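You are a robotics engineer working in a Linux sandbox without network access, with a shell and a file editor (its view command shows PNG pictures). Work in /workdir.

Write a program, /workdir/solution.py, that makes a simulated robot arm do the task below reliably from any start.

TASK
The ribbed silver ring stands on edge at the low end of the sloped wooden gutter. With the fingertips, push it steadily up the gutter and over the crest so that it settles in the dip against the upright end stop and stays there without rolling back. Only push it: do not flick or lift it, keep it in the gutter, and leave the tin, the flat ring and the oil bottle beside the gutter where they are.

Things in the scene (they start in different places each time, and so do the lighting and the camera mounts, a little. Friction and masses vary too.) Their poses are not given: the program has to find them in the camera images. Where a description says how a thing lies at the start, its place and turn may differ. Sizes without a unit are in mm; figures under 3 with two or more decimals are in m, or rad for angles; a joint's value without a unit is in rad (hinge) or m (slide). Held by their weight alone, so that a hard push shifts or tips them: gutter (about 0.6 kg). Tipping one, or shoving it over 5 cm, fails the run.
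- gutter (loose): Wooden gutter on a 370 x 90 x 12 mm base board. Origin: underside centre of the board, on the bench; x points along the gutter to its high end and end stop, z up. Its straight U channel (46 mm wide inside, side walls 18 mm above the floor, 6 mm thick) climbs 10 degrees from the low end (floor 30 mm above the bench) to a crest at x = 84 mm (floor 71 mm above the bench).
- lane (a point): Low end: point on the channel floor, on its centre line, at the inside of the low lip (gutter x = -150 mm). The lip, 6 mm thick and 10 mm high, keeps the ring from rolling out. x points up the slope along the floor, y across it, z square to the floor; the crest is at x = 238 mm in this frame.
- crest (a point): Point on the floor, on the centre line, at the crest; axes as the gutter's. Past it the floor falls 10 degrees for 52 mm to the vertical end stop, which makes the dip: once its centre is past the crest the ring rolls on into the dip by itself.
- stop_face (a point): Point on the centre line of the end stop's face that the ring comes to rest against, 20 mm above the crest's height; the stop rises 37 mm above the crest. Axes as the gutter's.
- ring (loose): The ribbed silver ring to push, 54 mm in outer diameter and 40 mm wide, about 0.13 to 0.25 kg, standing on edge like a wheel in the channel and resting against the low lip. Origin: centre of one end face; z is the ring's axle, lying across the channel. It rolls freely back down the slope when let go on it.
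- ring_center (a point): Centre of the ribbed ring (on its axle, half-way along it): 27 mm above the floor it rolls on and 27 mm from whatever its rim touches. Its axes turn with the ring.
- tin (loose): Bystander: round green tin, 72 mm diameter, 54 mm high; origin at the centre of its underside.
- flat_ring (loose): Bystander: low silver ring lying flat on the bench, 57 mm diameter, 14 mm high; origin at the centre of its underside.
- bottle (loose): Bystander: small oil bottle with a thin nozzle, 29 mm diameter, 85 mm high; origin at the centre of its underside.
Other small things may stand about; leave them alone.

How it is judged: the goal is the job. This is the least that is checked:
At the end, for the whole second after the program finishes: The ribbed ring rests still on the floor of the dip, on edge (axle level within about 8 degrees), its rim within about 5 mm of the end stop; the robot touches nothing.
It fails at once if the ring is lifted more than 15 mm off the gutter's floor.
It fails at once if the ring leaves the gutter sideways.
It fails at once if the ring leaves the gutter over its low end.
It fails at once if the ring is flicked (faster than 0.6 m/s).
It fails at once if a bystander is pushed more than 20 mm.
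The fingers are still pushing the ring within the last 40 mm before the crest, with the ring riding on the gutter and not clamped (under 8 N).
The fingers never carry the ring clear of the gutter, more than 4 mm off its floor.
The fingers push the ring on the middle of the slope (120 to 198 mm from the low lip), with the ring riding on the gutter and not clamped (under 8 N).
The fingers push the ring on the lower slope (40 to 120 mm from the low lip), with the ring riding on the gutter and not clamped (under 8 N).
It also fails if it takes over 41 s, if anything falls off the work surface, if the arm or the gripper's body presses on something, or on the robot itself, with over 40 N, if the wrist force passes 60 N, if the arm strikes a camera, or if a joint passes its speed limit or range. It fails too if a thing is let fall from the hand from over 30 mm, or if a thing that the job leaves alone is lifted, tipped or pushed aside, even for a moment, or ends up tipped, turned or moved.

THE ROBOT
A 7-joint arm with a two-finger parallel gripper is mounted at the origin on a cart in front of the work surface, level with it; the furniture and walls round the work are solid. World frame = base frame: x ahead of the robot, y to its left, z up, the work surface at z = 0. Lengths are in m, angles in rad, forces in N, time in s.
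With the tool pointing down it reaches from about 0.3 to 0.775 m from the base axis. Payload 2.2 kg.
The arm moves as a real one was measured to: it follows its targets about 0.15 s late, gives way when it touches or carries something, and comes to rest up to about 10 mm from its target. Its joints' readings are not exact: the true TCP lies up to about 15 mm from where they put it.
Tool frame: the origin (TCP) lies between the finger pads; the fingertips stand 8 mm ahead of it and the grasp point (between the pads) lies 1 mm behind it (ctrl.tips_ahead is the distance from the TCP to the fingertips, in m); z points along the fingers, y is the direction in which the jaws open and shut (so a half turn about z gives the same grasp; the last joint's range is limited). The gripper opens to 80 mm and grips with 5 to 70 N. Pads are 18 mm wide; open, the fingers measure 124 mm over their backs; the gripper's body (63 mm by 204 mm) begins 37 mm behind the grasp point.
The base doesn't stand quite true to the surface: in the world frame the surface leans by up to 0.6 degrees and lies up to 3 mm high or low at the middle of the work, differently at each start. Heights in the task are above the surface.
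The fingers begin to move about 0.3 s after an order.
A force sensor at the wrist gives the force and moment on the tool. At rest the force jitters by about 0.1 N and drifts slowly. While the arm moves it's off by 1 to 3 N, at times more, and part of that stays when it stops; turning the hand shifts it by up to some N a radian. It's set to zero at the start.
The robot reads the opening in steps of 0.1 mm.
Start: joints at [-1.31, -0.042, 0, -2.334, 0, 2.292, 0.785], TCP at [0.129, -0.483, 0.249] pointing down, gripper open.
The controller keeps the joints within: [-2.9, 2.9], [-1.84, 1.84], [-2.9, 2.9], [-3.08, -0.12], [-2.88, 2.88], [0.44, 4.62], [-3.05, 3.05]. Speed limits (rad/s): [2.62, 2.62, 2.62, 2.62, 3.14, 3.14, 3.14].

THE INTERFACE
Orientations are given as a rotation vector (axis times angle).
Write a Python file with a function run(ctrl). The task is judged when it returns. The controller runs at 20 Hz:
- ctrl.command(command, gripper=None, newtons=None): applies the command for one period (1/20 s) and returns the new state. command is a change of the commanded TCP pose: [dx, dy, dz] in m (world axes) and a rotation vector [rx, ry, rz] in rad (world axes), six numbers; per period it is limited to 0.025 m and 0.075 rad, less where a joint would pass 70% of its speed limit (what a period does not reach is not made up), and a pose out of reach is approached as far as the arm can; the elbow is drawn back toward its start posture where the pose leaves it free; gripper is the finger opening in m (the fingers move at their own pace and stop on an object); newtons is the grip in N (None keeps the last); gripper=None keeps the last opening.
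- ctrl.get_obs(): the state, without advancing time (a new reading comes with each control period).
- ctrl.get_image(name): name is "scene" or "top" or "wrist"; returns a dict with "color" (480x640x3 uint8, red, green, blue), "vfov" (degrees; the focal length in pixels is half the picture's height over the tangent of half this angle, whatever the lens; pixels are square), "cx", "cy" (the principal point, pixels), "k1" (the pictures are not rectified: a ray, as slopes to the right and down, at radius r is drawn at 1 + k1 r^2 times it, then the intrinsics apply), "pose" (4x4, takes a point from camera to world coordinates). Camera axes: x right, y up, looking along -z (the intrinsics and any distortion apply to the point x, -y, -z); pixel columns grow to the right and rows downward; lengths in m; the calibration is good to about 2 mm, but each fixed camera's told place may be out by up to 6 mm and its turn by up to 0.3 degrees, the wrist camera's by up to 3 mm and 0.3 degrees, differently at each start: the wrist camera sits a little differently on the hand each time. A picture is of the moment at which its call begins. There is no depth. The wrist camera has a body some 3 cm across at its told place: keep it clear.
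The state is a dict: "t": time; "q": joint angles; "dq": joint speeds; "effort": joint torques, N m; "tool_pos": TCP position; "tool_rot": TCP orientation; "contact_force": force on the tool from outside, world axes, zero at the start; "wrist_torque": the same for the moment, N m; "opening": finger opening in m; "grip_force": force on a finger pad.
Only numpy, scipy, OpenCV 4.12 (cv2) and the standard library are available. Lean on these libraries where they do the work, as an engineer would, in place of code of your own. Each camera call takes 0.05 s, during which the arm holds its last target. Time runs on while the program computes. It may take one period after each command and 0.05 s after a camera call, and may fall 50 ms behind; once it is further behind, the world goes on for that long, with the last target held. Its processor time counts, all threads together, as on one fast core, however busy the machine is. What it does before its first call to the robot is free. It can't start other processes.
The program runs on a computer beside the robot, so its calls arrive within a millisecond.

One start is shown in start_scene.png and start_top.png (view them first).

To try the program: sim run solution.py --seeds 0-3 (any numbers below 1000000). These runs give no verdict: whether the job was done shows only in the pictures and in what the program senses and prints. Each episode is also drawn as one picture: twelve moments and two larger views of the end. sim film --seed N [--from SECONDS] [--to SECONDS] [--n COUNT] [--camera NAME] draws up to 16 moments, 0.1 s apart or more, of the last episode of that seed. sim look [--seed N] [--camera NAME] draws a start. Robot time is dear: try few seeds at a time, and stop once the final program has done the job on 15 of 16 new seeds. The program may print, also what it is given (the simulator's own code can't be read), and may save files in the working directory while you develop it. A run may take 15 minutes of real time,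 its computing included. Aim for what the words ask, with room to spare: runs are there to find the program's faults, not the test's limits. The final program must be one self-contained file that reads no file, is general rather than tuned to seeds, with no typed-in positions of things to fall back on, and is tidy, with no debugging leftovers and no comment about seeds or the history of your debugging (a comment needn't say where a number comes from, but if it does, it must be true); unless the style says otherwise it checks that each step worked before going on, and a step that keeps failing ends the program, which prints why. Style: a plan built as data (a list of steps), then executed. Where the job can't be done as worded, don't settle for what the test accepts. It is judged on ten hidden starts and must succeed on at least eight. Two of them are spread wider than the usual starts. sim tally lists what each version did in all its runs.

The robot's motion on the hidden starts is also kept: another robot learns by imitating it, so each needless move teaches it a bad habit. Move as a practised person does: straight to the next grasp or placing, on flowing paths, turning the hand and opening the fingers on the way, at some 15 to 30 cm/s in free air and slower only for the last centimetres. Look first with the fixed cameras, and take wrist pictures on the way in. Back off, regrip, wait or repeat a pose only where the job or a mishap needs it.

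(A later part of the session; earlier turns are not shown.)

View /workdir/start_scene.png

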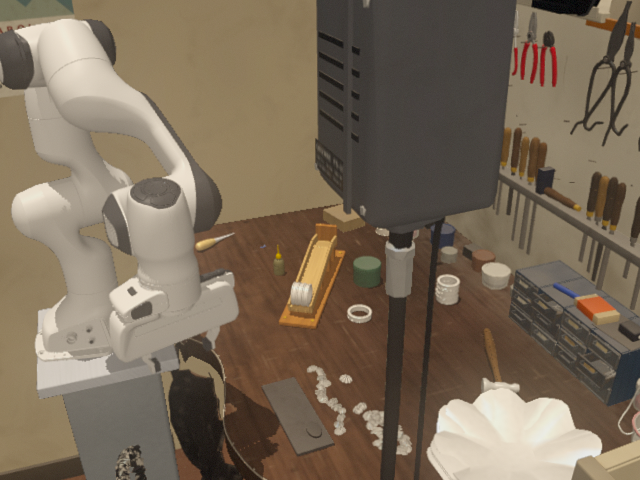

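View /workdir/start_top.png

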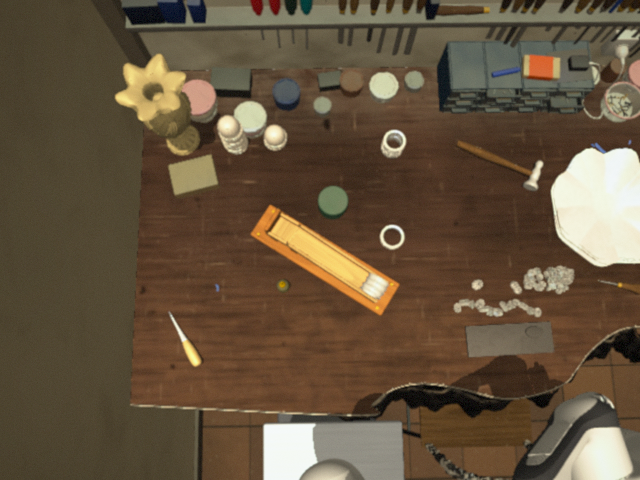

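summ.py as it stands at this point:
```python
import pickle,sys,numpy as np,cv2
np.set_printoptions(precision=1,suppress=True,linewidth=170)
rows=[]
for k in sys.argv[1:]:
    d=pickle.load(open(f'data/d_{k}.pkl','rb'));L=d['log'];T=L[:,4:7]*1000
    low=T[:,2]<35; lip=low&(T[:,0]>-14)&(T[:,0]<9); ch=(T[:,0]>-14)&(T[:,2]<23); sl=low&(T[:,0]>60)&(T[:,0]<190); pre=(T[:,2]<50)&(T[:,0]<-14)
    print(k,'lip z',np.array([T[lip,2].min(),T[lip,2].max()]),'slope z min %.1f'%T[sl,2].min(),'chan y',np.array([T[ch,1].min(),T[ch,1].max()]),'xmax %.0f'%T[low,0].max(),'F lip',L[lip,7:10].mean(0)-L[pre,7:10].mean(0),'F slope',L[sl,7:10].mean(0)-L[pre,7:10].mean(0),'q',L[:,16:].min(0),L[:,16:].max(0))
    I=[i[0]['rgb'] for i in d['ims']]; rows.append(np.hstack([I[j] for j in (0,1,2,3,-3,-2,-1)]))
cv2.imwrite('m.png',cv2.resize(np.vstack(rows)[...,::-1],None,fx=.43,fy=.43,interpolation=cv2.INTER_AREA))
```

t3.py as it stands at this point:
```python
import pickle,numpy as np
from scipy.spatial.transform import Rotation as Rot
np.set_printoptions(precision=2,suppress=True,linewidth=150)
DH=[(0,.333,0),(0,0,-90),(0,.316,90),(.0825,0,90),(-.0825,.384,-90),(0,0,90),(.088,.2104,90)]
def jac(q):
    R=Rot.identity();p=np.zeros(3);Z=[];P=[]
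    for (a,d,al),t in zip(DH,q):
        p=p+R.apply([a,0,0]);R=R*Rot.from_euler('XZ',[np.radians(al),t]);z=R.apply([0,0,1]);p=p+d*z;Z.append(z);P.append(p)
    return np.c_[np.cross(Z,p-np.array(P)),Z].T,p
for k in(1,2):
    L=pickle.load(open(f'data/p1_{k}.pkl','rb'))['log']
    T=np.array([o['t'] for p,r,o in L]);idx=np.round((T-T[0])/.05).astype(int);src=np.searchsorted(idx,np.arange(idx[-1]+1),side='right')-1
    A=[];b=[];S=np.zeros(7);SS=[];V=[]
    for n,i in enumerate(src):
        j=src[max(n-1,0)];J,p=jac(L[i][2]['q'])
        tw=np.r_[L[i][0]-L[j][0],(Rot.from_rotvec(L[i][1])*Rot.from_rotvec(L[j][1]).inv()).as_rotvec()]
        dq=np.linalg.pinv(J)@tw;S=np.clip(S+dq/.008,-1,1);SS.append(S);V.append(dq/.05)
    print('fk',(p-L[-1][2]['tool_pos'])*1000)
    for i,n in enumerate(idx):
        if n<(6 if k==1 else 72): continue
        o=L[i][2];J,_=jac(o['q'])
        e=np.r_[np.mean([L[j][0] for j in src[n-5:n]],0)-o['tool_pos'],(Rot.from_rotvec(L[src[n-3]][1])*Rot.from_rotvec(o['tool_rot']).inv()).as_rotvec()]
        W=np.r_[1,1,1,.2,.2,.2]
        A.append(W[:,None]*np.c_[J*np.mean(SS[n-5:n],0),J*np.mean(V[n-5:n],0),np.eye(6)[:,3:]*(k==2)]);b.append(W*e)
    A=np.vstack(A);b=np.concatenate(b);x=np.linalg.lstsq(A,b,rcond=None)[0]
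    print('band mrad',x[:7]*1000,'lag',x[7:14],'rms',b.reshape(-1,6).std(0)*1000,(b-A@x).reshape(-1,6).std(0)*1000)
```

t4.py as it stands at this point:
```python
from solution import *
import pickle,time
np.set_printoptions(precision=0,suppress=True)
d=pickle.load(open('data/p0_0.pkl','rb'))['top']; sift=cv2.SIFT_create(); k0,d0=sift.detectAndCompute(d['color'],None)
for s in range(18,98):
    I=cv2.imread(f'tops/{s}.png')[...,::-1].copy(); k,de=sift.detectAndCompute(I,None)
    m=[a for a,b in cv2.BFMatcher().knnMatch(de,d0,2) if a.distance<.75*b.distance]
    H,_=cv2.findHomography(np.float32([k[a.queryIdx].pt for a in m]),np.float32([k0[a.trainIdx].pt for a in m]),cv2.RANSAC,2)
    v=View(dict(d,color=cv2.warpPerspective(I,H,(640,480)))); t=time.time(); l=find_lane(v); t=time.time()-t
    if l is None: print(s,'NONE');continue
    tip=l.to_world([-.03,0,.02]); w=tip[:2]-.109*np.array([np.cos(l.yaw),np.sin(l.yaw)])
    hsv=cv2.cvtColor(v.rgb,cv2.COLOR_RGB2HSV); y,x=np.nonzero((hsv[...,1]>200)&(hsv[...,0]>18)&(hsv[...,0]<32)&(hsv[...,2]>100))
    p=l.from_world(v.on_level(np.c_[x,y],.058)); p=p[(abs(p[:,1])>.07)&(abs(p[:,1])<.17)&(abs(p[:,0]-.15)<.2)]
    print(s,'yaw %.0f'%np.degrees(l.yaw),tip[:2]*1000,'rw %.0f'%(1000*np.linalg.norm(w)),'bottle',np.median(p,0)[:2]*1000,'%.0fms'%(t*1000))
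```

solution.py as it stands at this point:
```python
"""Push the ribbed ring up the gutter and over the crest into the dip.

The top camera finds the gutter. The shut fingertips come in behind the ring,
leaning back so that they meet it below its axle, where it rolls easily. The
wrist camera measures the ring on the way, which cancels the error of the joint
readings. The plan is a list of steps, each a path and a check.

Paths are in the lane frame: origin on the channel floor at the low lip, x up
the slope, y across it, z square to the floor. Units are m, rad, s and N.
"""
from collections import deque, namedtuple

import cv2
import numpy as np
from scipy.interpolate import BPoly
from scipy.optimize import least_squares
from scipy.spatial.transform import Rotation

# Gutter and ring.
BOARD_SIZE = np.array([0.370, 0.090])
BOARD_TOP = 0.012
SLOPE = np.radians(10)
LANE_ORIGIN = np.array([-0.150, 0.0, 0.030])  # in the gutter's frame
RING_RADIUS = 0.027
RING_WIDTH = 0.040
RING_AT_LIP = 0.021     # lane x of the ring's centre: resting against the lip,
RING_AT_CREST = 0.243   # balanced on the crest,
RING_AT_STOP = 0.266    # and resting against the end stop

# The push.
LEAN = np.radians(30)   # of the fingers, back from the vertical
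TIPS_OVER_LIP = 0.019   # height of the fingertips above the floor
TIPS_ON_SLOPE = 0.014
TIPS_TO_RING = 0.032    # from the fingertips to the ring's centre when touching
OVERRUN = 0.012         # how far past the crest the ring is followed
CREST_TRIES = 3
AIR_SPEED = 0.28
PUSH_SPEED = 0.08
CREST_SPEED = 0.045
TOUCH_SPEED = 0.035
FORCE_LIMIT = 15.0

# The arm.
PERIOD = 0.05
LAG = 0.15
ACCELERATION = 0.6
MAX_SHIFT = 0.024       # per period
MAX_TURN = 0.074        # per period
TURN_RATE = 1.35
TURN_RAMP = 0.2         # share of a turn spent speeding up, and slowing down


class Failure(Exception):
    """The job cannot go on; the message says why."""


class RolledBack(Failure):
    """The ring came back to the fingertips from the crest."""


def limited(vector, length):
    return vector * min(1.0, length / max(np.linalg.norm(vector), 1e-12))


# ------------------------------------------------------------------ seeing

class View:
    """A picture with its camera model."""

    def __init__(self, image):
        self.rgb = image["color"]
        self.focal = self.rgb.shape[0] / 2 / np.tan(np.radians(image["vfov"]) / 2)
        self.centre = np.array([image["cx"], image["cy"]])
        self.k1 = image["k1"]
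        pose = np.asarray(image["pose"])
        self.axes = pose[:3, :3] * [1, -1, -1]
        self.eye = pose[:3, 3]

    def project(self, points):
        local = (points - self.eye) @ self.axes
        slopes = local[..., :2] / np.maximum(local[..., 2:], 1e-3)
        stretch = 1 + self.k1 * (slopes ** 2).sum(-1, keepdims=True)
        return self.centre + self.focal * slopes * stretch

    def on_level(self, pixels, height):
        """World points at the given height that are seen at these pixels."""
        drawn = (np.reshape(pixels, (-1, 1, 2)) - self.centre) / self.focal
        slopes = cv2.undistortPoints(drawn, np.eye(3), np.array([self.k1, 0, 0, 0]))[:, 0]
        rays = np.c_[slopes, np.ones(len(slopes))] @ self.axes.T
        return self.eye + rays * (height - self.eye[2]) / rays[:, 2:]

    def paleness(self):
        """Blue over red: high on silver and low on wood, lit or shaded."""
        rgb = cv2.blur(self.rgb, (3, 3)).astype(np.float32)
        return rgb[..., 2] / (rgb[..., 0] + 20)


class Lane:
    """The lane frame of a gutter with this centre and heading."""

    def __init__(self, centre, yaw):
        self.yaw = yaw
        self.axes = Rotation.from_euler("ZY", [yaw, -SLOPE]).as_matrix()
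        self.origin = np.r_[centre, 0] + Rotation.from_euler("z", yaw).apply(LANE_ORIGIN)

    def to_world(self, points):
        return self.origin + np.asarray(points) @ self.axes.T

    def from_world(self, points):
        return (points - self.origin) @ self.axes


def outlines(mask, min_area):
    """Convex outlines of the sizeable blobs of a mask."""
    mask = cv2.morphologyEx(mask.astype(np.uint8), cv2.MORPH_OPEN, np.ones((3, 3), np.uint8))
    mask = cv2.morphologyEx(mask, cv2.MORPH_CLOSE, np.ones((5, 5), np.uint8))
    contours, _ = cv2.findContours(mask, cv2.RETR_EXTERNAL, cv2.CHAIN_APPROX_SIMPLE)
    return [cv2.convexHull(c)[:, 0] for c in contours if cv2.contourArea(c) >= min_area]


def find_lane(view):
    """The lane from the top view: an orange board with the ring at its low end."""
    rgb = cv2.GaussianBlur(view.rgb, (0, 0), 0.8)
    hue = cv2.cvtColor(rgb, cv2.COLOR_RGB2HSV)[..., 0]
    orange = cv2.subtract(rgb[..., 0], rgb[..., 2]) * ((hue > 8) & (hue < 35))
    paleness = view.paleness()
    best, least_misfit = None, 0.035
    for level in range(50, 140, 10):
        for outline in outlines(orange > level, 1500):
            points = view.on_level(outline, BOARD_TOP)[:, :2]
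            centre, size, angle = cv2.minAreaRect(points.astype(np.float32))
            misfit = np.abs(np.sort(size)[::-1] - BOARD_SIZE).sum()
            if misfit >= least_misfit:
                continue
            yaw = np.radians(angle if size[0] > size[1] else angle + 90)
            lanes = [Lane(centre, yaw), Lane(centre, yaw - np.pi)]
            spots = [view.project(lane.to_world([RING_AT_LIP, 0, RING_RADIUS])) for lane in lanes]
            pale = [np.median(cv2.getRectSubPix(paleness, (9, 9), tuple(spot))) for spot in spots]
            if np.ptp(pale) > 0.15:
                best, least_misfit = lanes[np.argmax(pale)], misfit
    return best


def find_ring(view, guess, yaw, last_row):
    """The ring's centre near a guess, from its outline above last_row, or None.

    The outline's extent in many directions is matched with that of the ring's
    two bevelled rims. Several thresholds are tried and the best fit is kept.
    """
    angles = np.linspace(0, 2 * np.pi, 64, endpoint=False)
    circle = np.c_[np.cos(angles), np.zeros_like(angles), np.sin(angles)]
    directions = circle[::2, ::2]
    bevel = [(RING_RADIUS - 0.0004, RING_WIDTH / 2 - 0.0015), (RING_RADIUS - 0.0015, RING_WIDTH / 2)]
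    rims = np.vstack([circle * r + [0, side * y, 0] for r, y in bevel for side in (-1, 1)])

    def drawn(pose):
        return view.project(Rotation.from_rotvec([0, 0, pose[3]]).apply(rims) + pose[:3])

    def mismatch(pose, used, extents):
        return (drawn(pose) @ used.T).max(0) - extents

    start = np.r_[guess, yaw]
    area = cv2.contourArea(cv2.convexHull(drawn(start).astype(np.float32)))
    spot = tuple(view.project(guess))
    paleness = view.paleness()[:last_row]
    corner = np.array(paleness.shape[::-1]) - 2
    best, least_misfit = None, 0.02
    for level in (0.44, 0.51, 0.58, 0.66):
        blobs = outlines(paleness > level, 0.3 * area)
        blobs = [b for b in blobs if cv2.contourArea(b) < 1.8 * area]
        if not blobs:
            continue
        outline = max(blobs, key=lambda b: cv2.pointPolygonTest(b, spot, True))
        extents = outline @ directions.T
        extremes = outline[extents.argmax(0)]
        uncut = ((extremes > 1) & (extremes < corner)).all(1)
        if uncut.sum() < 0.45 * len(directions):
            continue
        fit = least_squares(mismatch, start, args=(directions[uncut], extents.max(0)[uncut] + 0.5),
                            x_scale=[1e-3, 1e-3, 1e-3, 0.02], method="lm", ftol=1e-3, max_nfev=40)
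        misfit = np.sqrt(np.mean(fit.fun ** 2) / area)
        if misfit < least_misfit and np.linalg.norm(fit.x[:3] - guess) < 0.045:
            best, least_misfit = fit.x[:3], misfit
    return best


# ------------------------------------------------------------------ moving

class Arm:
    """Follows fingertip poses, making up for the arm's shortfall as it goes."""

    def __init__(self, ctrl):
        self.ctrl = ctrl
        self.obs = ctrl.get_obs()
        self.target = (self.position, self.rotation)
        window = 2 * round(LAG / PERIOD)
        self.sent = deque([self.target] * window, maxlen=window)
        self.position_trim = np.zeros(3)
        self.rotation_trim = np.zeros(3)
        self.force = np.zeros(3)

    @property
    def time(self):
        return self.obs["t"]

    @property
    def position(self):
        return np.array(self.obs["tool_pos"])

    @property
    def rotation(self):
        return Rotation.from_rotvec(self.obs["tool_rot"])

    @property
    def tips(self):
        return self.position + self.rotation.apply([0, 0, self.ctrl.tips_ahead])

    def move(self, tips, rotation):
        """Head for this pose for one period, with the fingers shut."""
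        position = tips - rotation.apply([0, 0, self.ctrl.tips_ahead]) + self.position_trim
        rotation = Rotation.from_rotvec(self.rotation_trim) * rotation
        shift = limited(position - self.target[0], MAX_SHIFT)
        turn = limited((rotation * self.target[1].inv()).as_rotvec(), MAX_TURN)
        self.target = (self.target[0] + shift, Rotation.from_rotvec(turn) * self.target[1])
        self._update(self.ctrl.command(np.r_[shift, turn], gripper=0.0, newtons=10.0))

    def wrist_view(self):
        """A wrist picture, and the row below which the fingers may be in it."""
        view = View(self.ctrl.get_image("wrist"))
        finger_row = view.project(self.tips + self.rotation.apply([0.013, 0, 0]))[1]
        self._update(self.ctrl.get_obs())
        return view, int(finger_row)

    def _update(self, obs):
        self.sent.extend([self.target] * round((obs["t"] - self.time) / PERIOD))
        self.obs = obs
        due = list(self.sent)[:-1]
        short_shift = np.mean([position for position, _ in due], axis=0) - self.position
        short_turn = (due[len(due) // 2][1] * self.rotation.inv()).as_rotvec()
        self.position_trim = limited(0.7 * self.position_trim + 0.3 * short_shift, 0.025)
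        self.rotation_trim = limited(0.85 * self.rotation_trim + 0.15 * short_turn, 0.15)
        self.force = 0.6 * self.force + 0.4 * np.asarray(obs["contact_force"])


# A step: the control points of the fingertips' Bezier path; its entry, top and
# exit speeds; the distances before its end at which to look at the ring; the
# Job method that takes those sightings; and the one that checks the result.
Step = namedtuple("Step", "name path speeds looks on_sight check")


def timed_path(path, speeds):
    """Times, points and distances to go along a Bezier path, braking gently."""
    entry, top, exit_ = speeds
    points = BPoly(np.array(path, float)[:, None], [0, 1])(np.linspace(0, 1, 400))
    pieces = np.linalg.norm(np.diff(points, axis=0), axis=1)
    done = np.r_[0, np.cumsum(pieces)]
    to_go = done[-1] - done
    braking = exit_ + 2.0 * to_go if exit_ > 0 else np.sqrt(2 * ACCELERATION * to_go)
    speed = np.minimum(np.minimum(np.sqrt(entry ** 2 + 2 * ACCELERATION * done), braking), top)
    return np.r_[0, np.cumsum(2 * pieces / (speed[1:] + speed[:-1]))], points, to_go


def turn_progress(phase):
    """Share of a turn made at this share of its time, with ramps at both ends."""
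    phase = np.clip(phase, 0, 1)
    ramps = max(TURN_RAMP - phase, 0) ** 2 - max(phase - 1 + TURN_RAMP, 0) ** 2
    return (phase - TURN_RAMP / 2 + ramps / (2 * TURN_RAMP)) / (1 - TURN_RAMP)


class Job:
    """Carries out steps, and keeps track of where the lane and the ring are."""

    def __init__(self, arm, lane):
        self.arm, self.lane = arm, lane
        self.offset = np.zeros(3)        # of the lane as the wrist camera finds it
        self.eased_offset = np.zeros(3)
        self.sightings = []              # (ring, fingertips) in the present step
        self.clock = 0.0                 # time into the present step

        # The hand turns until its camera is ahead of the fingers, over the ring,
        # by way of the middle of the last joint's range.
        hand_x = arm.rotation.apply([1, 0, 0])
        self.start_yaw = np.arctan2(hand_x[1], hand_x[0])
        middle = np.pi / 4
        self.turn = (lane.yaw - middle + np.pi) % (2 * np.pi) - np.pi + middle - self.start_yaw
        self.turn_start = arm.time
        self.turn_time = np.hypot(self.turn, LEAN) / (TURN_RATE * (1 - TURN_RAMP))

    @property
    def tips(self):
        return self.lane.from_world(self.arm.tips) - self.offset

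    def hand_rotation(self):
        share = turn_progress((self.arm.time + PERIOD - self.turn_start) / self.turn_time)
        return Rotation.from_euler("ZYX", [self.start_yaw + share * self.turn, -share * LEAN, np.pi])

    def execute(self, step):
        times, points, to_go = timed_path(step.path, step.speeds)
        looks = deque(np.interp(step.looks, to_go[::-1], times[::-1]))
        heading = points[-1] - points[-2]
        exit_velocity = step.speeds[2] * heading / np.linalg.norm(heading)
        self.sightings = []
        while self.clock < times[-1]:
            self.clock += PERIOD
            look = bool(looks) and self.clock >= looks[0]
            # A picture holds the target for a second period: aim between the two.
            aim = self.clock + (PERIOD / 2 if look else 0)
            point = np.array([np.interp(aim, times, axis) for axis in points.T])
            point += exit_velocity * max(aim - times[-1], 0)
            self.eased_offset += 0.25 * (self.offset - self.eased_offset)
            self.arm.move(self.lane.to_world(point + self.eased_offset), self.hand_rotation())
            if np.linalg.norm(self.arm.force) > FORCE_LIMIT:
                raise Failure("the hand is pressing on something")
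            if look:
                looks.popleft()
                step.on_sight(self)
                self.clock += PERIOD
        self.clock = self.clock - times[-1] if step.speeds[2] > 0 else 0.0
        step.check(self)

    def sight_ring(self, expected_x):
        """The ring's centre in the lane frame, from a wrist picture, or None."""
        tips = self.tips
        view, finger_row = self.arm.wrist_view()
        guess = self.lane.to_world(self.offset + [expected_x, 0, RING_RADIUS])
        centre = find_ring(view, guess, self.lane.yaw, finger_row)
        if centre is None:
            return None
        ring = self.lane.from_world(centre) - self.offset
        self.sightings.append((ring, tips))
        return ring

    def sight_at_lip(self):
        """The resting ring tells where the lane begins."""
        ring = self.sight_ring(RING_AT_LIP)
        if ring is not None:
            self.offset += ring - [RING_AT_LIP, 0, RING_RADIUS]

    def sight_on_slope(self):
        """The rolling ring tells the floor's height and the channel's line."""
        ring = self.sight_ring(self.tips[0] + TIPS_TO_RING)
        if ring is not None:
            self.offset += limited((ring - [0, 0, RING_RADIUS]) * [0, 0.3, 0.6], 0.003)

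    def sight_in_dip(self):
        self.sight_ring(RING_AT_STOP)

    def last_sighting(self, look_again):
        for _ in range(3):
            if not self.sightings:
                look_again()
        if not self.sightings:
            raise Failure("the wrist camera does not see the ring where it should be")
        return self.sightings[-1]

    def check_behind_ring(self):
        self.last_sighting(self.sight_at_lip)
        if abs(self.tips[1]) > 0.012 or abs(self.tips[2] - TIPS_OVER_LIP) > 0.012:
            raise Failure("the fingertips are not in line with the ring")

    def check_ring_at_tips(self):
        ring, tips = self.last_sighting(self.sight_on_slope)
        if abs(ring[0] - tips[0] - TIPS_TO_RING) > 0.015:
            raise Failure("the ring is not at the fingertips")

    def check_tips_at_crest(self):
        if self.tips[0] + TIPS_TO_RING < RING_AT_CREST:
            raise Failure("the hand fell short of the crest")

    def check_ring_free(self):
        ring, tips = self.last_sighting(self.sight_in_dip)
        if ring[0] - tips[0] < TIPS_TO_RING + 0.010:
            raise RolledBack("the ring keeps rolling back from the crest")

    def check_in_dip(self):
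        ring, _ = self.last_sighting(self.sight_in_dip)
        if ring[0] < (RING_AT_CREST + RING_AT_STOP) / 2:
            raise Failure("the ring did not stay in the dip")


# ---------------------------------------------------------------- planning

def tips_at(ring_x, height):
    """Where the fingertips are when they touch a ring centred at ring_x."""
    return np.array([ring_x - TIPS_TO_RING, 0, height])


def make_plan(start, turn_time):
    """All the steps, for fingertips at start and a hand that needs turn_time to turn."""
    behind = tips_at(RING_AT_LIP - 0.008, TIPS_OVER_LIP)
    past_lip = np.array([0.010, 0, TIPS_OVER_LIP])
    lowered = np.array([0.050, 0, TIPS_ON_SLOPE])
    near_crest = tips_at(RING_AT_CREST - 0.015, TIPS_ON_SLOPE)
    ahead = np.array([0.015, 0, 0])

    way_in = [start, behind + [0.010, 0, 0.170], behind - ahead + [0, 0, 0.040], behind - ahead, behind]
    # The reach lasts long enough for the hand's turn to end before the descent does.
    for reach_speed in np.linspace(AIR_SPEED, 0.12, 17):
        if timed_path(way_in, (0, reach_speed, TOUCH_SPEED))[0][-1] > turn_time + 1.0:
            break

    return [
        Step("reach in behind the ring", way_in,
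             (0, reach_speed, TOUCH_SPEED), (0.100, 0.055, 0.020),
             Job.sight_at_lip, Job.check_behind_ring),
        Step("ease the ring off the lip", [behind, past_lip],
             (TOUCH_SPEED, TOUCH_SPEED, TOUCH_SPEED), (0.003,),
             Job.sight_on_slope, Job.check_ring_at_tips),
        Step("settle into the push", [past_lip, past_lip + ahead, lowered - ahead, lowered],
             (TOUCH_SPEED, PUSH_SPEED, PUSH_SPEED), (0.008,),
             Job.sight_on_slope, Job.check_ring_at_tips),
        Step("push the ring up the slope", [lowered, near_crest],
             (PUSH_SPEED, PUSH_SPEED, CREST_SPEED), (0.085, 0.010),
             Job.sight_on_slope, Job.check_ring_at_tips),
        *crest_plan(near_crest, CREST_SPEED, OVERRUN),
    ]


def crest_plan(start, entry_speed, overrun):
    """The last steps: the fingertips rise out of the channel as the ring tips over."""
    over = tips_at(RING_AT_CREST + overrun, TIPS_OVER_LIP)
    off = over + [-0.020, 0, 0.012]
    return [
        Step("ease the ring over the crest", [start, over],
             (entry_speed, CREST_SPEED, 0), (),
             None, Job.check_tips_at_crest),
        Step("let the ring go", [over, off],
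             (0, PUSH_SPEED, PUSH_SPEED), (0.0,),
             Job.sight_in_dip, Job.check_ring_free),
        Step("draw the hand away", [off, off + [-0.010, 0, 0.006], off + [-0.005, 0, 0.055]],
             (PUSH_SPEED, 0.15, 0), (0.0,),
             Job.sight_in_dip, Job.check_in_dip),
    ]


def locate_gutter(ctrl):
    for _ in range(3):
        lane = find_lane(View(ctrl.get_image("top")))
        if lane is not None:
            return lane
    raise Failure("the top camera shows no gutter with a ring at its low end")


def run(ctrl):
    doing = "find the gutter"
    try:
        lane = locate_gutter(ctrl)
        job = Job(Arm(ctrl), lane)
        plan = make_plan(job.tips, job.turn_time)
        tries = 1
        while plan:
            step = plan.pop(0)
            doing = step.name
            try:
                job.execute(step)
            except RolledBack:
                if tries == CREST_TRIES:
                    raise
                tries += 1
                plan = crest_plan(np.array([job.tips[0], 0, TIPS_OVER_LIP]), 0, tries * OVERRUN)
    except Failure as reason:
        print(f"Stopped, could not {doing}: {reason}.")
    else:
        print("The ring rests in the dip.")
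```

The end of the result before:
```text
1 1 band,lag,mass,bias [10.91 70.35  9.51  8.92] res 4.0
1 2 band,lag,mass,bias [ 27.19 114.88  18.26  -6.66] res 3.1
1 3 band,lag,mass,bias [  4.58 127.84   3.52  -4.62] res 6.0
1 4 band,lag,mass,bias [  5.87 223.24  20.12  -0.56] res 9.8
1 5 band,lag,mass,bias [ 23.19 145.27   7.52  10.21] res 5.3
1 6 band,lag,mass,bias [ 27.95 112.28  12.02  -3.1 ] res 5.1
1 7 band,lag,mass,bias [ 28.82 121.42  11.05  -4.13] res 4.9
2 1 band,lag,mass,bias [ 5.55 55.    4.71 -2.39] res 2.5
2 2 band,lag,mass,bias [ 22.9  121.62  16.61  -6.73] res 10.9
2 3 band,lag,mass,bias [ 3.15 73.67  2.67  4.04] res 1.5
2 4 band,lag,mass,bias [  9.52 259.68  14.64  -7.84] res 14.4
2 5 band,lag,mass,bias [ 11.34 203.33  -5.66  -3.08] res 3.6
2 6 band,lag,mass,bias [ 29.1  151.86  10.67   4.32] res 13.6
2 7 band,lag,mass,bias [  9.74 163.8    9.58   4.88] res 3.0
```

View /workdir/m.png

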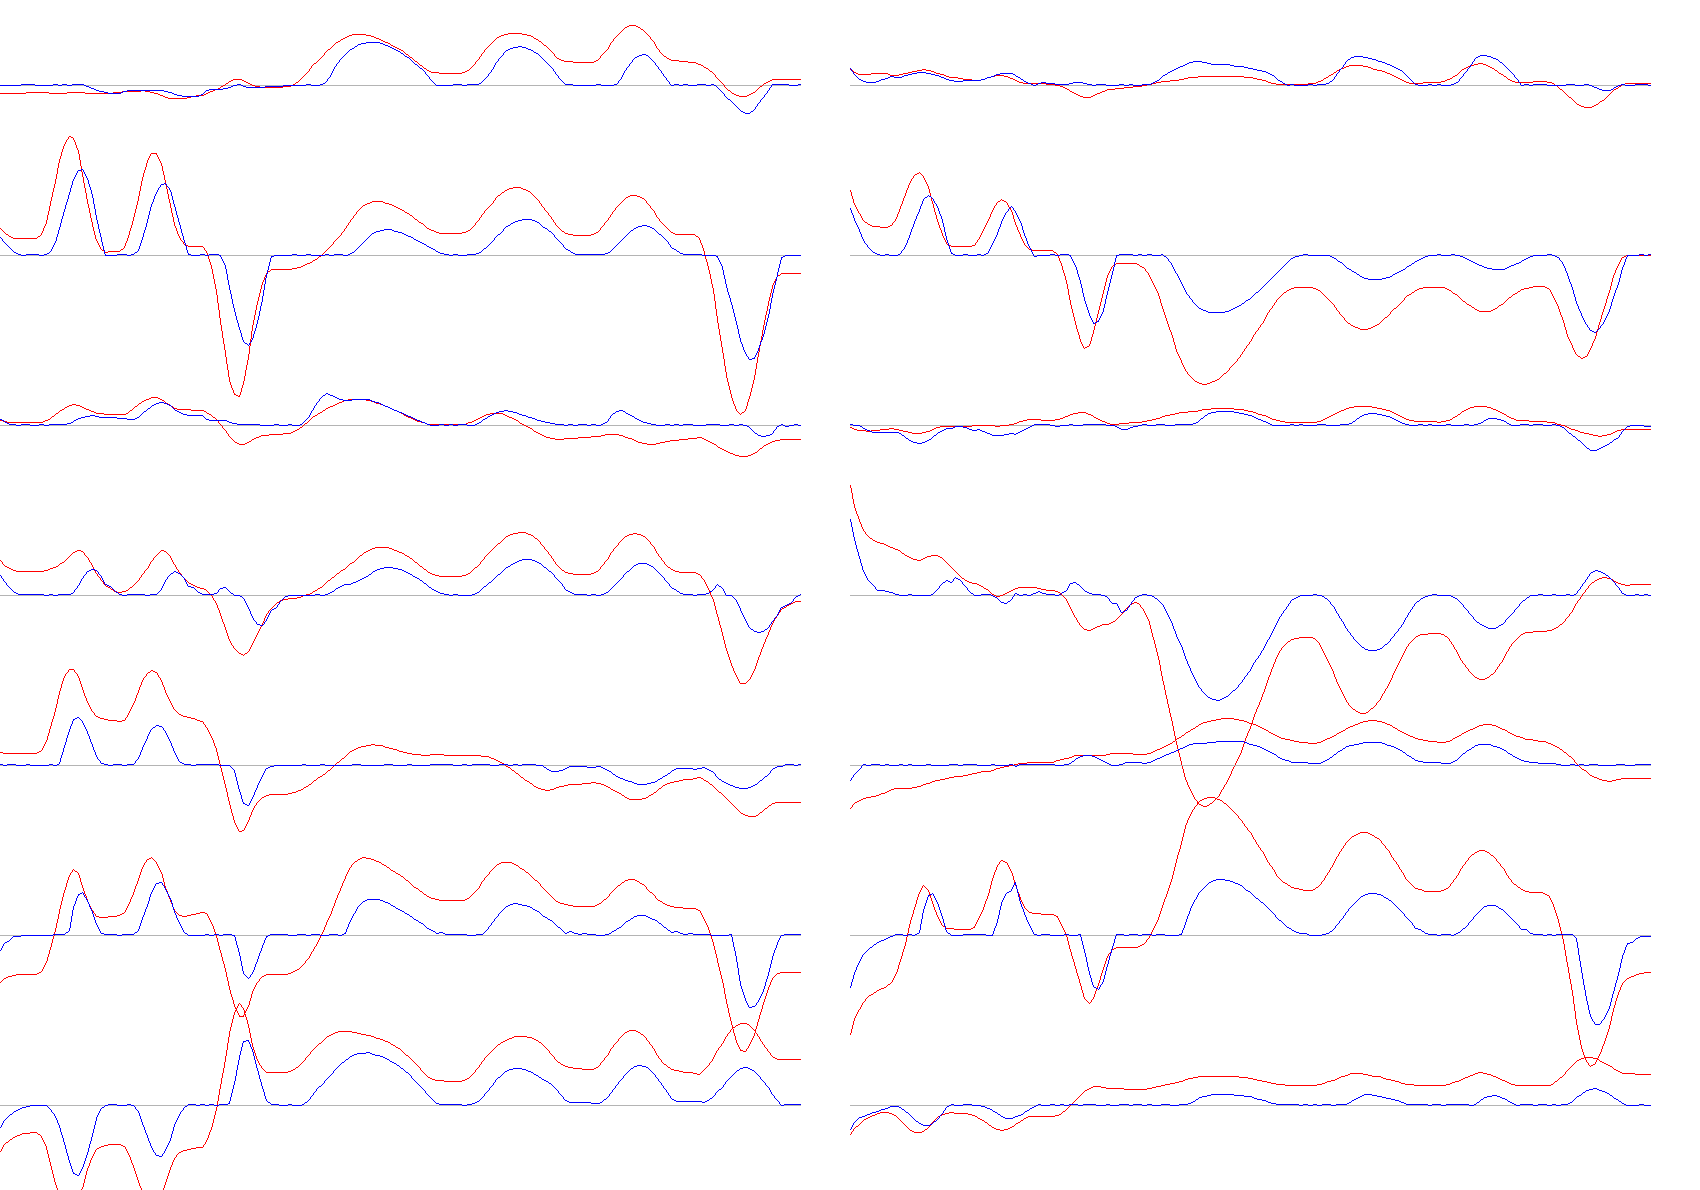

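```bash
cd /workdir; sed -n '1,/return np.c_/p' t3.py > t6.py; cat >> t6.py <<'E'
from scipy.optimize import least_squares
Js=[];Es=[];DQ=[];IDX=[]
for k in (1,2):
    L=pickle.load(open(f'data/p1_{k}.pkl','rb'))['log']
    Rc=Rot.from_rotvec(L[0][1]);prev=Rc;RC=[]
    for p,r,o in L:
        R=Rot.from_rotvec(r);d=(R*prev.inv()).as_rotvec();prev=R;d*=min(1,.075/max(np.linalg.norm(d),1e-9));Rc=Rot.from_rotvec(d)*Rc;RC.append(Rc)
    T=np.array([o['t'] for p,r,o in L]);idx=np.round((T-T[0])/.05).astype(int);src=np.searchsorted(idx,np.arange(idx[-1]+1),side='right')-1
    dq=[]
    for n,i in enumerate(src):
        j=src[max(n-1,0)];dq.append(np.linalg.pinv(jac(L[i][2]['q'])[0])@np.r_[L[i][0]-L[j][0],(RC[i]*RC[j].inv()).as_rotvec()])
    DQ.append(np.array(dq));IDX.append(idx[52:])
    for i,n in list(enumerate(idx))[52:]:
        o=L[i][2];Js.append(jac(o['q'])[0]);Es.append(np.r_[np.mean([L[j][0] for j in src[n-5:n]],0)-o['tool_pos'],(RC[src[n-3]]*Rot.from_rotvec(o['tool_rot']).inv()).as_rotvec()])
Js=np.array(Js);Es=np.array(Es);W=np.r_[1,1,1,.2,.2,.2]
print('raw',(Es*W).std(0)*1000)
for mode,w in(('hold',.002),('hold',.01),('hold',.03),('tanh',.001),('tanh',.003)):
  S=[];V=[];A=[]
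  for dq,idx in zip(DQ,IDX):
    s=np.zeros(7);ss=[]
    for d in dq: s=np.clip(s+d/w,-1,1) if mode=='hold' else np.tanh(d/w);ss.append(s)
    a=np.gradient(dq,axis=0)/.0025
    S+=[np.mean(ss[n-5:n],0) for n in idx];V+=[dq[n-5:n].mean(0)/.05 for n in idx];A+=[a[n-6:n-1].mean(0) for n in idx]
  S=np.array(S);V=np.array(V);A=np.array(A)
  for dyn in (0,1):
    def res(x):
        K=np.diag([40,30,50,25,35,25,10.])+Js.transpose(0,2,1)@(np.repeat(x[7:9],3)[:,None]*Js)
        t=x[:7]*S+dyn*A*np.r_[x[10:14],0,0,0]
        return (((Js@(np.linalg.solve(K,t[...,None])+x[9]*V[...,None]))[...,0]-Es)*W).ravel()*1000
    r=least_squares(res,np.r_[np.ones(7),400,15,0,0,0,0,0],x_scale='jac');print(mode,w,dyn,r.x,r.fun.reshape(-1,6).std(0))
E
python3 t6.py
```

```text
raw [4.91 1.74 3.45 1.85 3.03 3.89]
hold 0.002 0 [ -0.13   1.06   0.08   0.91   0.48   0.87   0.23 594.04   4.35   0.01   0.     0.     0.     0.  ] [2.51 1.52 2.29 1.16 1.51 1.51]
hold 0.002 1 [ -0.1    1.     0.19   0.83   0.42   0.82   0.19 494.62   2.18   0.01   0.47   0.66   1.57  -0.59] [2.68 1.35 1.9  1.19 1.46 1.49]
hold 0.01 0 [ -0.13   0.89   0.25   0.96   0.47   0.87   0.2  498.85   2.85   0.01   0.     0.     0.     0.  ] [2.22 1.5  2.33 1.3  1.26 1.18]
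hold 0.01 1 [ -0.1    0.87   0.38   0.86   0.42   0.82   0.18 401.59   1.39   0.01   0.39   0.65   1.94  -0.39] [2.39 1.3  1.87 1.3  1.26 1.21]
hold 0.03 0 [ -0.28   0.69   0.36   1.08   0.44   0.85   0.18 442.63   2.18   0.01   0.     0.     0.     0.  ] [2.02 1.64 2.56 1.16 1.22 1.51]
hold 0.03 1 [ -0.26   0.75   0.45   0.96   0.43   0.82   0.17 354.84   1.78   0.01   0.29   0.68   1.46  -0.22] [2.15 1.45 2.06 1.2  1.23 1.59]
tanh 0.001 0 [  0.1    1.69   0.3    1.12   0.7    0.96   0.37 654.1    7.86  -0.     0.     0.     0.     0.  ] [3.12 1.54 2.12 1.48 2.22 2.49]
tanh 0.001 1 [  0.13   1.56   0.4    1.1    0.6    0.9    0.29 596.16   4.41  -0.     0.31   0.5    1.01  -0.94] [3.24 1.45 1.9  1.49 2.14 2.44]
tanh 0.003 0 [  0.5    1.81   0.31   1.37   1.01   0.99   0.4  573.21   5.77  -0.01   0.     0.     0.     0.  ] [3.03 1.53 2.05 1.51 2.24 2.49]
tanh 0.003 1 [  0.53   1.71   0.45   1.35   0.91   0.94   0.34 533.75   3.26  -0.01   0.44   0.44   0.95  -0.88] [3.15 1.43 1.85 1.52 2.16 2.44]
```

```bash
cd /workdir; cp solution.py v2.bak; python3 - <<'E'
s=open('solution.py').read()
def rep(a,b):
    global s
    assert s.count(a)==1,a
    s=s.replace(a,b)
rep('''LEAN = np.radians(30)   # of the fingers, back from the vertical
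''','''LEAN = np.radians(30)   # of the fingers, back from the vertical
MIN_LEAN = np.radians(8)
''')
rep('''slowing down
''','''slowing down
LINK_LENGTHS = [0, 0, 0, 0.0825, -0.0825, 0, 0.088]  # modified Denavit-Hartenberg
LINK_OFFSETS = [0.333, 0, 0.316, 0, 0.384, 0, 0.2104]
LINK_TWISTS = np.radians([0, -90, 90, 90, -90, 90, 90])
WRIST_REACH = 0.703     # from the shoulder, with the elbow still a little bent
JOINT_FRICTION = np.array([0.2, 1.0, 0.3, 0.9, 0.45, 0.85, 0.2])
JOINT_STIFFNESS = np.diag([40.0, 30, 50, 25, 35, 25, 10])
TOOL_STIFFNESS = np.diag([500.0, 500, 500, 4, 4, 4])
''')
rep('''class Arm:
    """Follows fingertip poses, making up for the arm's shortfall as it goes."""
''','''def jacobian(joints):
    """The TCP's velocity and spin for a unit speed of each joint."""
    point, frame, points, axes = np.zeros(3), np.eye(3), [], []
    turns = Rotation.from_euler("XZ", np.c_[LINK_TWISTS, joints]).as_matrix()
    for length, offset, turn in zip(LINK_LENGTHS, LINK_OFFSETS, turns):
        point = point + length * frame[:, 0]
        frame = frame @ turn
        point = point + offset * frame[:, 2]
        points.append(point)
        axes.append(frame[:, 2])
    return np.c_[np.cross(axes, point - np.array(points)), axes].T


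def reachable_lean(tips, yaw):
    """The most the hand can lean with its fingertips here and its wrist in reach."""
    leans = np.linspace(MIN_LEAN, LEAN, 200)
    hands = Rotation.from_euler("z", yaw) * Rotation.from_euler("y", -leans[:, None])
    necks = tips + hands.apply([0, 0, LINK_OFFSETS[6]]) - [0, 0, LINK_OFFSETS[0]]
    from_shoulder = hands.apply(necks, inverse=True)
    reach = np.hypot(np.linalg.norm(from_shoulder[:, :2], axis=1) - LINK_LENGTHS[6], from_shoulder[:, 2])
    return leans[reach <= WRIST_REACH].max(initial=MIN_LEAN)


def moved(pose, twist):
    """A (position, rotation) pose after a shift and a turn, given as six numbers."""
    return pose[0] + twist[:3], Rotation.from_rotvec(twist[3:]) * pose[1]


def twist_between(start, end):
    return np.r_[end[0] - start[0], (end[1] * start[1].inv()).as_rotvec()]


def limited_twist(twist, shift, turn):
    return np.r_[limited(twist[:3], shift), limited(twist[3:], turn)]


class Arm:
    """Follows fingertip poses, making up for the arm's shortfall as it goes.

    Friction holds each joint short of its target, so the target leads by that
    much. What shortfall remains is measured and fed back as a trim.
    """
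''')
a=s.index("        self.target = (self.position, self.rotation)"); b=s.index("        self.force = np.zeros(3)")
s=s[:a]+'''        self.goal = self.target = (self.position, self.rotation)
        window = 2 * round(LAG / PERIOD)
        self.expected = deque([self.target] * window, maxlen=window)
        self.joint_senses = np.zeros(7)
        self.lead = np.zeros(6)
        self.trim = np.zeros(6)
'''+s[b:]
a=s.index("        position = tips - rotation.apply"); b=s.index("    def wrist_view")
s=s[:a]+'''        goal = (tips - rotation.apply([0, 0, self.ctrl.tips_ahead]), rotation)
        jac = jacobian(self.obs["q"])
        joint_steps = np.linalg.pinv(jac) @ twist_between(self.goal, goal)
        self.joint_senses = np.clip(self.joint_senses + np.clip(joint_steps / 0.005, -0.6, 0.6), -1, 1)
        stiffness = JOINT_STIFFNESS + jac.T @ TOOL_STIFFNESS @ jac
        self.lead = jac @ np.linalg.solve(stiffness, JOINT_FRICTION * self.joint_senses)
        command = twist_between(self.target, moved(goal, self.lead + self.trim))
        command = limited_twist(command, MAX_SHIFT, MAX_TURN)
        self.goal, self.target = goal, moved(self.target, command)
        self._update(self.ctrl.command(command, gripper=0.0, newtons=10.0))

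'''+s[b:]
a=s.index("        self.sent.extend"); b=s.index("        self.force = 0.6")
s=s[:a]+'''        periods = round((obs["t"] - self.time) / PERIOD)
        self.expected.extend([moved(self.target, -self.lead)] * periods)
        self.obs = obs
        pose = (self.position, self.rotation)
        shortfall = np.mean([twist_between(pose, due) for due in list(self.expected)[:-1]], axis=0)
        self.trim = limited_twist(self.trim + np.repeat([0.3, 0.15], 3) * (shortfall - self.trim), 0.025, 0.15)
'''+s[b:]
rep('''    def hand_rotation(self):
''','''    def hand_rotation(self, tips):
''')
rep('''        return Rotation.from_euler("ZYX", [self.start_yaw + share * self.turn, -share * LEAN, np.pi])
''','''        entry = self.lane.to_world(tips_at(RING_AT_LIP - 0.020, TIPS_OVER_LIP) + self.eased_offset)
        lean = reachable_lean(tips if self.in_gutter else entry, self.lane.yaw)
        self.lean += 0.3 * (share * lean - self.lean)
        return Rotation.from_euler("ZYX", [self.start_yaw + share * self.turn, -self.lean, np.pi])
''')
rep('''# time into the present step
''','''# time into the present step
        self.lean = 0.0
        self.in_gutter = False
''')
rep('''            self.arm.move(self.lane.to_world(point + self.eased_offset), self.hand_rotation())
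''','''            tips = self.lane.to_world(point + self.eased_offset)
            self.arm.move(tips, self.hand_rotation(tips))
''')
rep('''in line with the ring")
''','''in line with the ring")
        self.in_gutter = True
''')
rep('''    way_in = [start, behind + [0.010, 0, 0.170], behind''','''    above = behind + [-0.020, 0, 0.170] + 0.07 * (behind - start) * [1, 1, 0]
    way_in = [start, above, behind''')
rep("(0.100, 0.055, 0.020)","(0.110, 0.065, 0.025)")
rep("TIPS_OVER_LIP = 0.019","TIPS_OVER_LIP = 0.020")
rep("TIPS_TO_RING = 0.032","TIPS_TO_RING = 0.033")
rep("off = over + [-0.020, 0, 0.012]","off = over + [-0.020, 0, 0.016]")
rep("[-0.010, 0, 0.006]","[-0.010, 0, 0.008]")
open('solution.py','w').write(s)
E
sed -i "s/n=len(os.listdir('data'));/n=int(np.degrees(J[0].lane.yaw)*100);/" harness.txt
cat solution.py harness.txt > dev.py; sim run dev.py --seeds 1,4,44 | tee o.txt; python3 summ.py $(awk '/file/{print $2}' o.txt)
```

View /workdir/m.png

```text
seed 1: ran (10.7 s)
  peaks (forces smoothed over 0.04 s; joint_speed as a share of its limit): {'wrist_N': 1.51, 'joint_speed': 0.43}
  printed:
    reach in behind the ring 0.1
      t 3.45 ring [ 2.   5.7 34.2] tips [-40.1  74.1 120.3] rel [ 42.1 -68.4 -86.1] off [0. 0. 0.] 13ms
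      t 3.70 ring [21.3 -0.8 27.6] tips [-22.3  28.9  86.3] rel [ 43.6 -29.7 -58.8] off [-19.    5.7   7.2] 11ms
      t 4.05 ring [21.7 -0.9 27. ] tips [-32.7   4.8  46.5] rel [ 54.4  -5.8 -19.5] off [-18.8   4.9   7.7] 5ms
    ease the ring off the lip 4.4
      t 5.25 ring [35.9 -1.2 26. ] tips [ 2.6  1.2 19.7] rel [33.3 -2.3  6.4] off [-18.1   4.    7.7] 10ms
    settle into the push 5.3
      t 5.75 ring [64.6 -2.4 26.5] tips [31.8 -1.1 16.2] rel [32.8 -1.3 10.3] off [-18.1   3.6   7.2] 8ms
    push the ring up the slope 5.8
      t 6.60 ring [132.3  -0.2  26.2] tips [100.    0.4  13.6] rel [32.2 -0.6 12.6] off [-18.1   2.9   6.9] 10ms
      t 7.55 ring [207.6  -0.3  27.5] tips [175.5   0.2  14.1] rel [32.1 -0.5 13.4] off [-18.1   2.8   6.4] 10ms
    ease the ring over the crest 7.7
    let the ring go 8.35
      t 8.80 ring [268.3  -3.1  18.8] tips [210.1  -2.5  30.9] rel [ 58.2  -0.6 -12. ] off [-18.1   2.8   6.7] 8ms
    draw the hand away 8.8
      t 9.35 ring [267.5  -2.4  16.3] tips [197.6  -3.3  90.6] rel [ 69.9   0.9 -74.3] off [-18.1   2.8   6.7] 6ms
    The ring rests in the dip.
    file 12172 yaw 121.72041320800781 [630.1 -46.2  30. ]
seed 4: ran (9.65 s)
  peaks (forces smoothed over 0.04 s; joint_speed as a share of its limit): {'wrist_N': 1.72, 'joint_speed': 0.46}
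  printed:
    reach in behind the ring 0.1
      t 2.40 ring [20.1 -9.6 29.5] tips [-87.    6.5 133.6] rel [ 107.   -16.2 -104.2] off [0. 0. 0.] 10ms
      t 2.65 ring [21.4  0.2 31.6] tips [-51.5  11.   95.1] rel [ 72.9 -10.8 -63.5] off [-0.9 -9.6  2.5] 6ms
      t 2.95 ring [21.9 -0.4 26.7] tips [-37.2   2.3  51. ] rel [ 59.1  -2.7 -24.3] off [-0.5 -9.4  7. ] 5ms
    ease the ring off the lip 3.35
      t 4.20 ring [38.7 -1.2 26.3] tips [ 2.9 -1.2 19.3] rel [35.7  0.   6.9] off [ 0.4 -9.8  6.8] 8ms
    settle into the push 4.2
      t 4.70 ring [67.5  1.  26.8] tips [31.9  2.2 19.8] rel [35.6 -1.1  7. ] off [  0.4 -10.2   6.3] 7ms
    push the ring up the slope 4.75
      t 5.55 ring [134.   -0.1  26.5] tips [99.8  0.1 14.3] rel [34.3 -0.2 12.1] off [ 0.4 -9.9  6.2] 7ms
      t 6.50 ring [210.2  -0.   27.8] tips [176.3  -0.1  14.3] rel [33.9  0.  13.5] off [ 0.4 -9.9  5.9] 11ms
    ease the ring over the crest 6.65
    let the ring go 7.3
      t 7.75 ring [269.9  -2.5  19.6] tips [209.4  -3.5  25.7] rel [60.4  1.  -6.1] off [ 0.4 -9.9  6.4] 9ms
    draw the hand away 7.75
      t 8.30 ring [269.2  -2.6  18.3] tips [199.3   0.4  92.3] rel [ 69.9  -3.  -74. ] off [ 0.4 -9.9  6.4] 8ms
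    The ring rests in the dip.
    file 5995 yaw 59.951576232910156 [ 424.2 -105.    30. ]
seed 44: ran (10.8 s)
  peaks (forces smoothed over 0.04 s; joint_speed as a share of its limit): {'wrist_N': 1.64, 'joint_speed': 0.38}
  printed:
    reach in behind the ring 0.1
      t 3.55 ring [14.5 10.6 35.6] tips [-19.5  70.5 116.9] rel [ 34.  -59.8 -81.3] off [0. 0. 0.] 11ms
      t 3.80 ring [21.5 -0.5 26.1] tips [-23.1  26.2  84.9] rel [ 44.5 -26.7 -58.8] off [-6.5 10.6  8.6] 8ms
      t 4.15 ring [22.4  0.1 28.3] tips [-34.6   3.6  44.9] rel [ 57.1  -3.5 -16.7] off [-6.  10.2  7.7] 7ms
    ease the ring off the lip 4.5
      t 5.35 ring [39.5 -1.4 28.2] tips [ 5.   2.3 23.5] rel [34.5 -3.7  4.8] off [-4.6 10.3  8.9] 10ms
    settle into the push 5.4
      t 5.85 ring [61.7 -1.9 26.3] tips [28.6 -1.9 12.6] rel [33.1  0.1 13.7] off [-4.6  9.8  9.7] 8ms
    push the ring up the slope 5.9
      t 6.70 ring [134.6   4.2  25.3] tips [101.3   1.4  12.8] rel [33.3  2.8 12.5] off [-4.6  9.3  9.3] 8ms
      t 7.65 ring [209.2   2.6  25.4] tips [175.5  -0.   14.5] rel [33.7  2.6 10.9] off [-4.6 10.5  8.3] 8ms
    ease the ring over the crest 7.8
    let the ring go 8.45
      t 8.90 ring [266.8  -2.9  16.5] tips [211.6  -0.1  31.6] rel [ 55.2  -2.7 -15.1] off [-4.6 11.3  7.3] 10ms
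    draw the hand away 8.9
      t 9.45 ring [265.9  -1.5  17.3] tips [195.6  -3.9  89.6] rel [ 70.3   2.4 -72.3] off [-4.6 11.3  7.3] 11ms
    The ring rests in the dip.
    file 12306 yaw 123.06997299194337 [ 674.7 -220.7   30. ]
seed 1 drawn, picture: /workdir/pics/film_11_1.png
seed 4 drawn, picture: /workdir/pics/film_11_4.png
seed 44 drawn, picture: /workdir/pics/film_11_44.png
3 run
12172 lip z [19.7 22.7] slope z min 13.6 chan y [-1.1  1.5] xmax 223 F lip [-0.4  0.4  0.6] F slope [-0.3  0.3  0.2] q [-1.3 -0.2  0.  -2.5 -0.   1.8 -1.7] [-0.2  1.   0.3 -1.3  0.4  2.5  0.8]
5995 lip z [18.3 21.7] slope z min 13.3 chan y [-1.6  2.2] xmax 223 F lip [-1.7  0.3  0.4] F slope [-1.3  0.2  0.5] q [-1.3 -0.3 -0.2 -2.8 -0.   2.3 -1.7] [-0.2  0.4  0.3 -2.3  1.2  2.8  0.8]
12306 lip z [20.3 23.5] slope z min 12.8 chan y [-4.5  4.8] xmax 223 F lip [-0.5  0.   0.7] F slope [-0.9 -0.   0.7] q [-1.3 -0.   0.  -2.4 -0.1  1.7 -1.8] [-0.4  1.2  0.3 -0.8  0.3  2.4  0.8]
```

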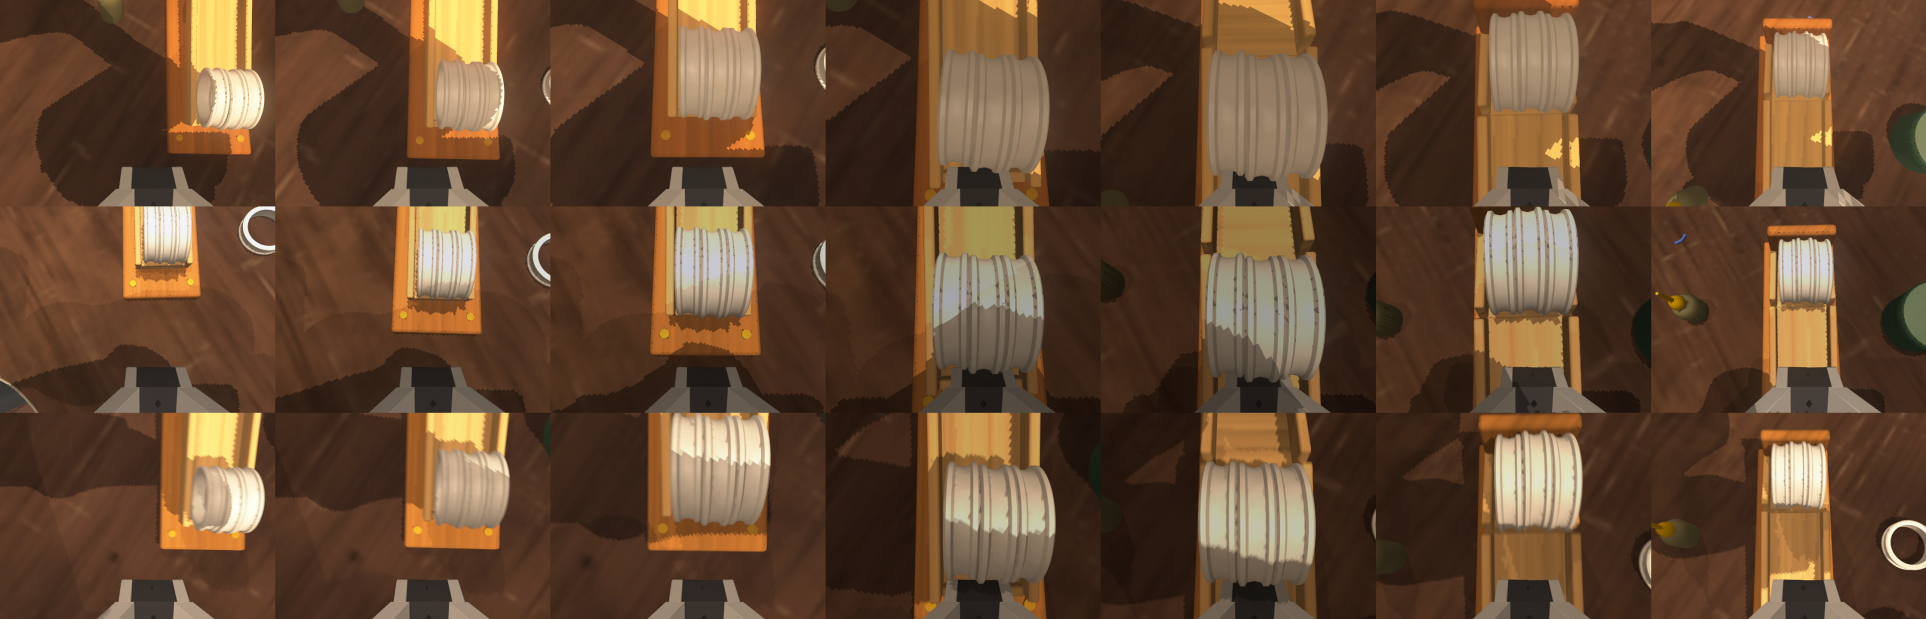

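```bash
cd /workdir; python3 - <<'E'
s=open('solution.py').read()
def rep(a,b):
    global s
    assert s.count(a)==1,a
    s=s.replace(a,b)
rep("        self.in_gutter = False\n","")
rep("        self.in_gutter = True\n","")
rep('''    def hand_rotation(self, tips):
''','''    def hand_rotation(self, lane_x):
        """Turn and lean on the way in; at long reach, finish leaning on the slope."""
''')
rep("reachable_lean(tips if self.in_gutter else entry, self.lane.yaw)","np.interp(lane_x, [-0.020, 0.100], [reachable_lean(entry, self.lane.yaw), LEAN])")
rep('''            tips = self.lane.to_world(point + self.eased_offset)
            self.arm.move(tips, self.hand_rotation(tips))
''','''            self.arm.move(self.lane.to_world(point + self.eased_offset), self.hand_rotation(point[0]))
''')
rep("JOINT_FRICTION = np","\n# A rough model of the joints' friction (N m) and the controller's stiffness.\nJOINT_FRICTION = np")
rep("def crest_plan(start,","def crest_plan(lead_in,")
rep("[start, over]","[*lead_in, over]")
rep("crest_plan(near_crest,","crest_plan([near_crest],")
rep("crest_plan(np.array([job.tips[0], 0, TIPS_OVER_LIP]), 0,","crest_plan([job.tips, [job.tips[0], 0, TIPS_ON_SLOPE]], 0,")
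open('solution.py','w').write(s)
E
cat solution.py harness.txt | sed 's/^RING_AT_CREST = 0.243/RING_AT_CREST = 0.226/' > dev.py; sim run dev.py --seeds 82 | tee o.txt; python3 summ.py $(awk '/file/{print $2}' o.txt)
python3 - <<'E'
import pickle,cv2,numpy as np
g={};exec(open('solution.py').read().replace("misfit\n    return best\n\n\ndef find_ring","misfit\n    return least_misfit\n\n\ndef find_ring"),g)
d=pickle.load(open('data/p0_0.pkl','rb'))['top']
for gain in ([1,1,1],[.65,.65,.65],[1.3,1.3,1.3],[.85,1,1.2]):
  print(gain,np.sort([g['find_lane'](g['View'](dict(d,color=(cv2.imread(f'tops/{s}.png')[...,::-1]*np.array(gain)).clip(0,255).astype(np.uint8)))) for s in range(18,98)])[-6:].round(3))
E
```

```text
seed 82: ran (13.05 s)
  peaks (forces smoothed over 0.04 s; joint_speed as a share of its limit): {'wrist_N': 4.06, 'joint_speed': 0.42}
  printed:
    reach in behind the ring 0.1
      t 3.50 ring [ 9.5  2.4 42.4] tips [-28.4  75.1 118.3] rel [ 37.8 -72.7 -75.9] off [0. 0. 0.] 11ms
      t 3.75 ring [20.6 -2.9 21.4] tips [-24.   34.6  79.2] rel [ 44.6 -37.5 -57.8] off [-11.5   2.4  15.4] 9ms
      t 4.05 ring [22.  -1.1 27. ] tips [-32.4   7.4  52. ] rel [ 54.4  -8.5 -25. ] off [-11.9  -0.5   9.8] 9ms
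    ease the ring off the lip 4.45
      t 5.30 ring [38.5  0.4 27.2] tips [ 3.3  3.2 20.3] rel [35.2 -2.8  6.9] off [-10.9  -1.6   9.9] 13ms
    settle into the push 5.3
      t 5.80 ring [66.7 -3.  26.6] tips [32.1 -1.9 15.8] rel [34.6 -1.2 10.8] off [-10.9  -1.5  10. ] 8ms
    push the ring up the slope 5.85
      t 6.45 ring [119.1  -1.   26.6] tips [84.9  0.6 14.6] rel [34.2 -1.6 12. ] off [-10.9  -2.4   9.8] 17ms
      t 7.40 ring [193.9  -1.4  26.8] tips [160.    0.4  14.1] rel [33.9 -1.7 12.7] off [-10.9  -2.7   9.5] 11ms
    ease the ring over the crest 7.5
    let the ring go 8.15
      t 8.60 ring [228.7  -1.   27.4] tips [195.1  -0.3  30.8] rel [33.7 -0.8 -3.4] off [-10.9  -3.1   9.4] 11ms
    ease the ring over the crest 8.6
    let the ring go 9.45
      t 9.90 ring [241.4  -1.4  25.5] tips [207.9   0.1  31.3] rel [33.5 -1.4 -5.7] off [-10.9  -3.1   9.4] 11ms
    ease the ring over the crest 9.9
    let the ring go 10.7
      t 11.15 ring [279.7   0.9  17.3] tips [219.1   0.1  31.6] rel [ 60.6   0.8 -14.3] off [-10.9  -3.1   9.4] 8ms
    draw the hand away 11.15
      t 11.70 ring [278.    1.6  17.8] tips [203.1  -4.6  87.8] rel [ 74.9   6.2 -70. ] off [-10.9  -3.1   9.4] 9ms
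    The ring rests in the dip.
    file 12375 yaw 123.75896835327148 [ 679.7 -105.6   30. ]
seed 82 drawn, picture: /workdir/pics/film_12_82.png
1 run
12375 lip z [19.8 21.9] slope z min 13.8 chan y [-2.9  3.2] xmax 230 F lip [-0.9  0.5  0.7] F slope [-1.3  0.2  0.6] q [-1.3 -0.1  0.  -2.5 -0.   1.6 -1.7] [-0.2  1.2  0.3 -0.8  0.3  2.5  0.8]
[1, 1, 1] [0.007 0.007 0.008 0.009 0.009 0.01 ]
[0.65, 0.65, 0.65] [0.007 0.008 0.008 0.009 0.01  0.012]
[1.3, 1.3, 1.3] [0.008 0.008 0.009 0.009 0.009 0.009]
[0.85, 1, 1.2] [0.008 0.008 0.008 0.009 0.01  0.013]
```

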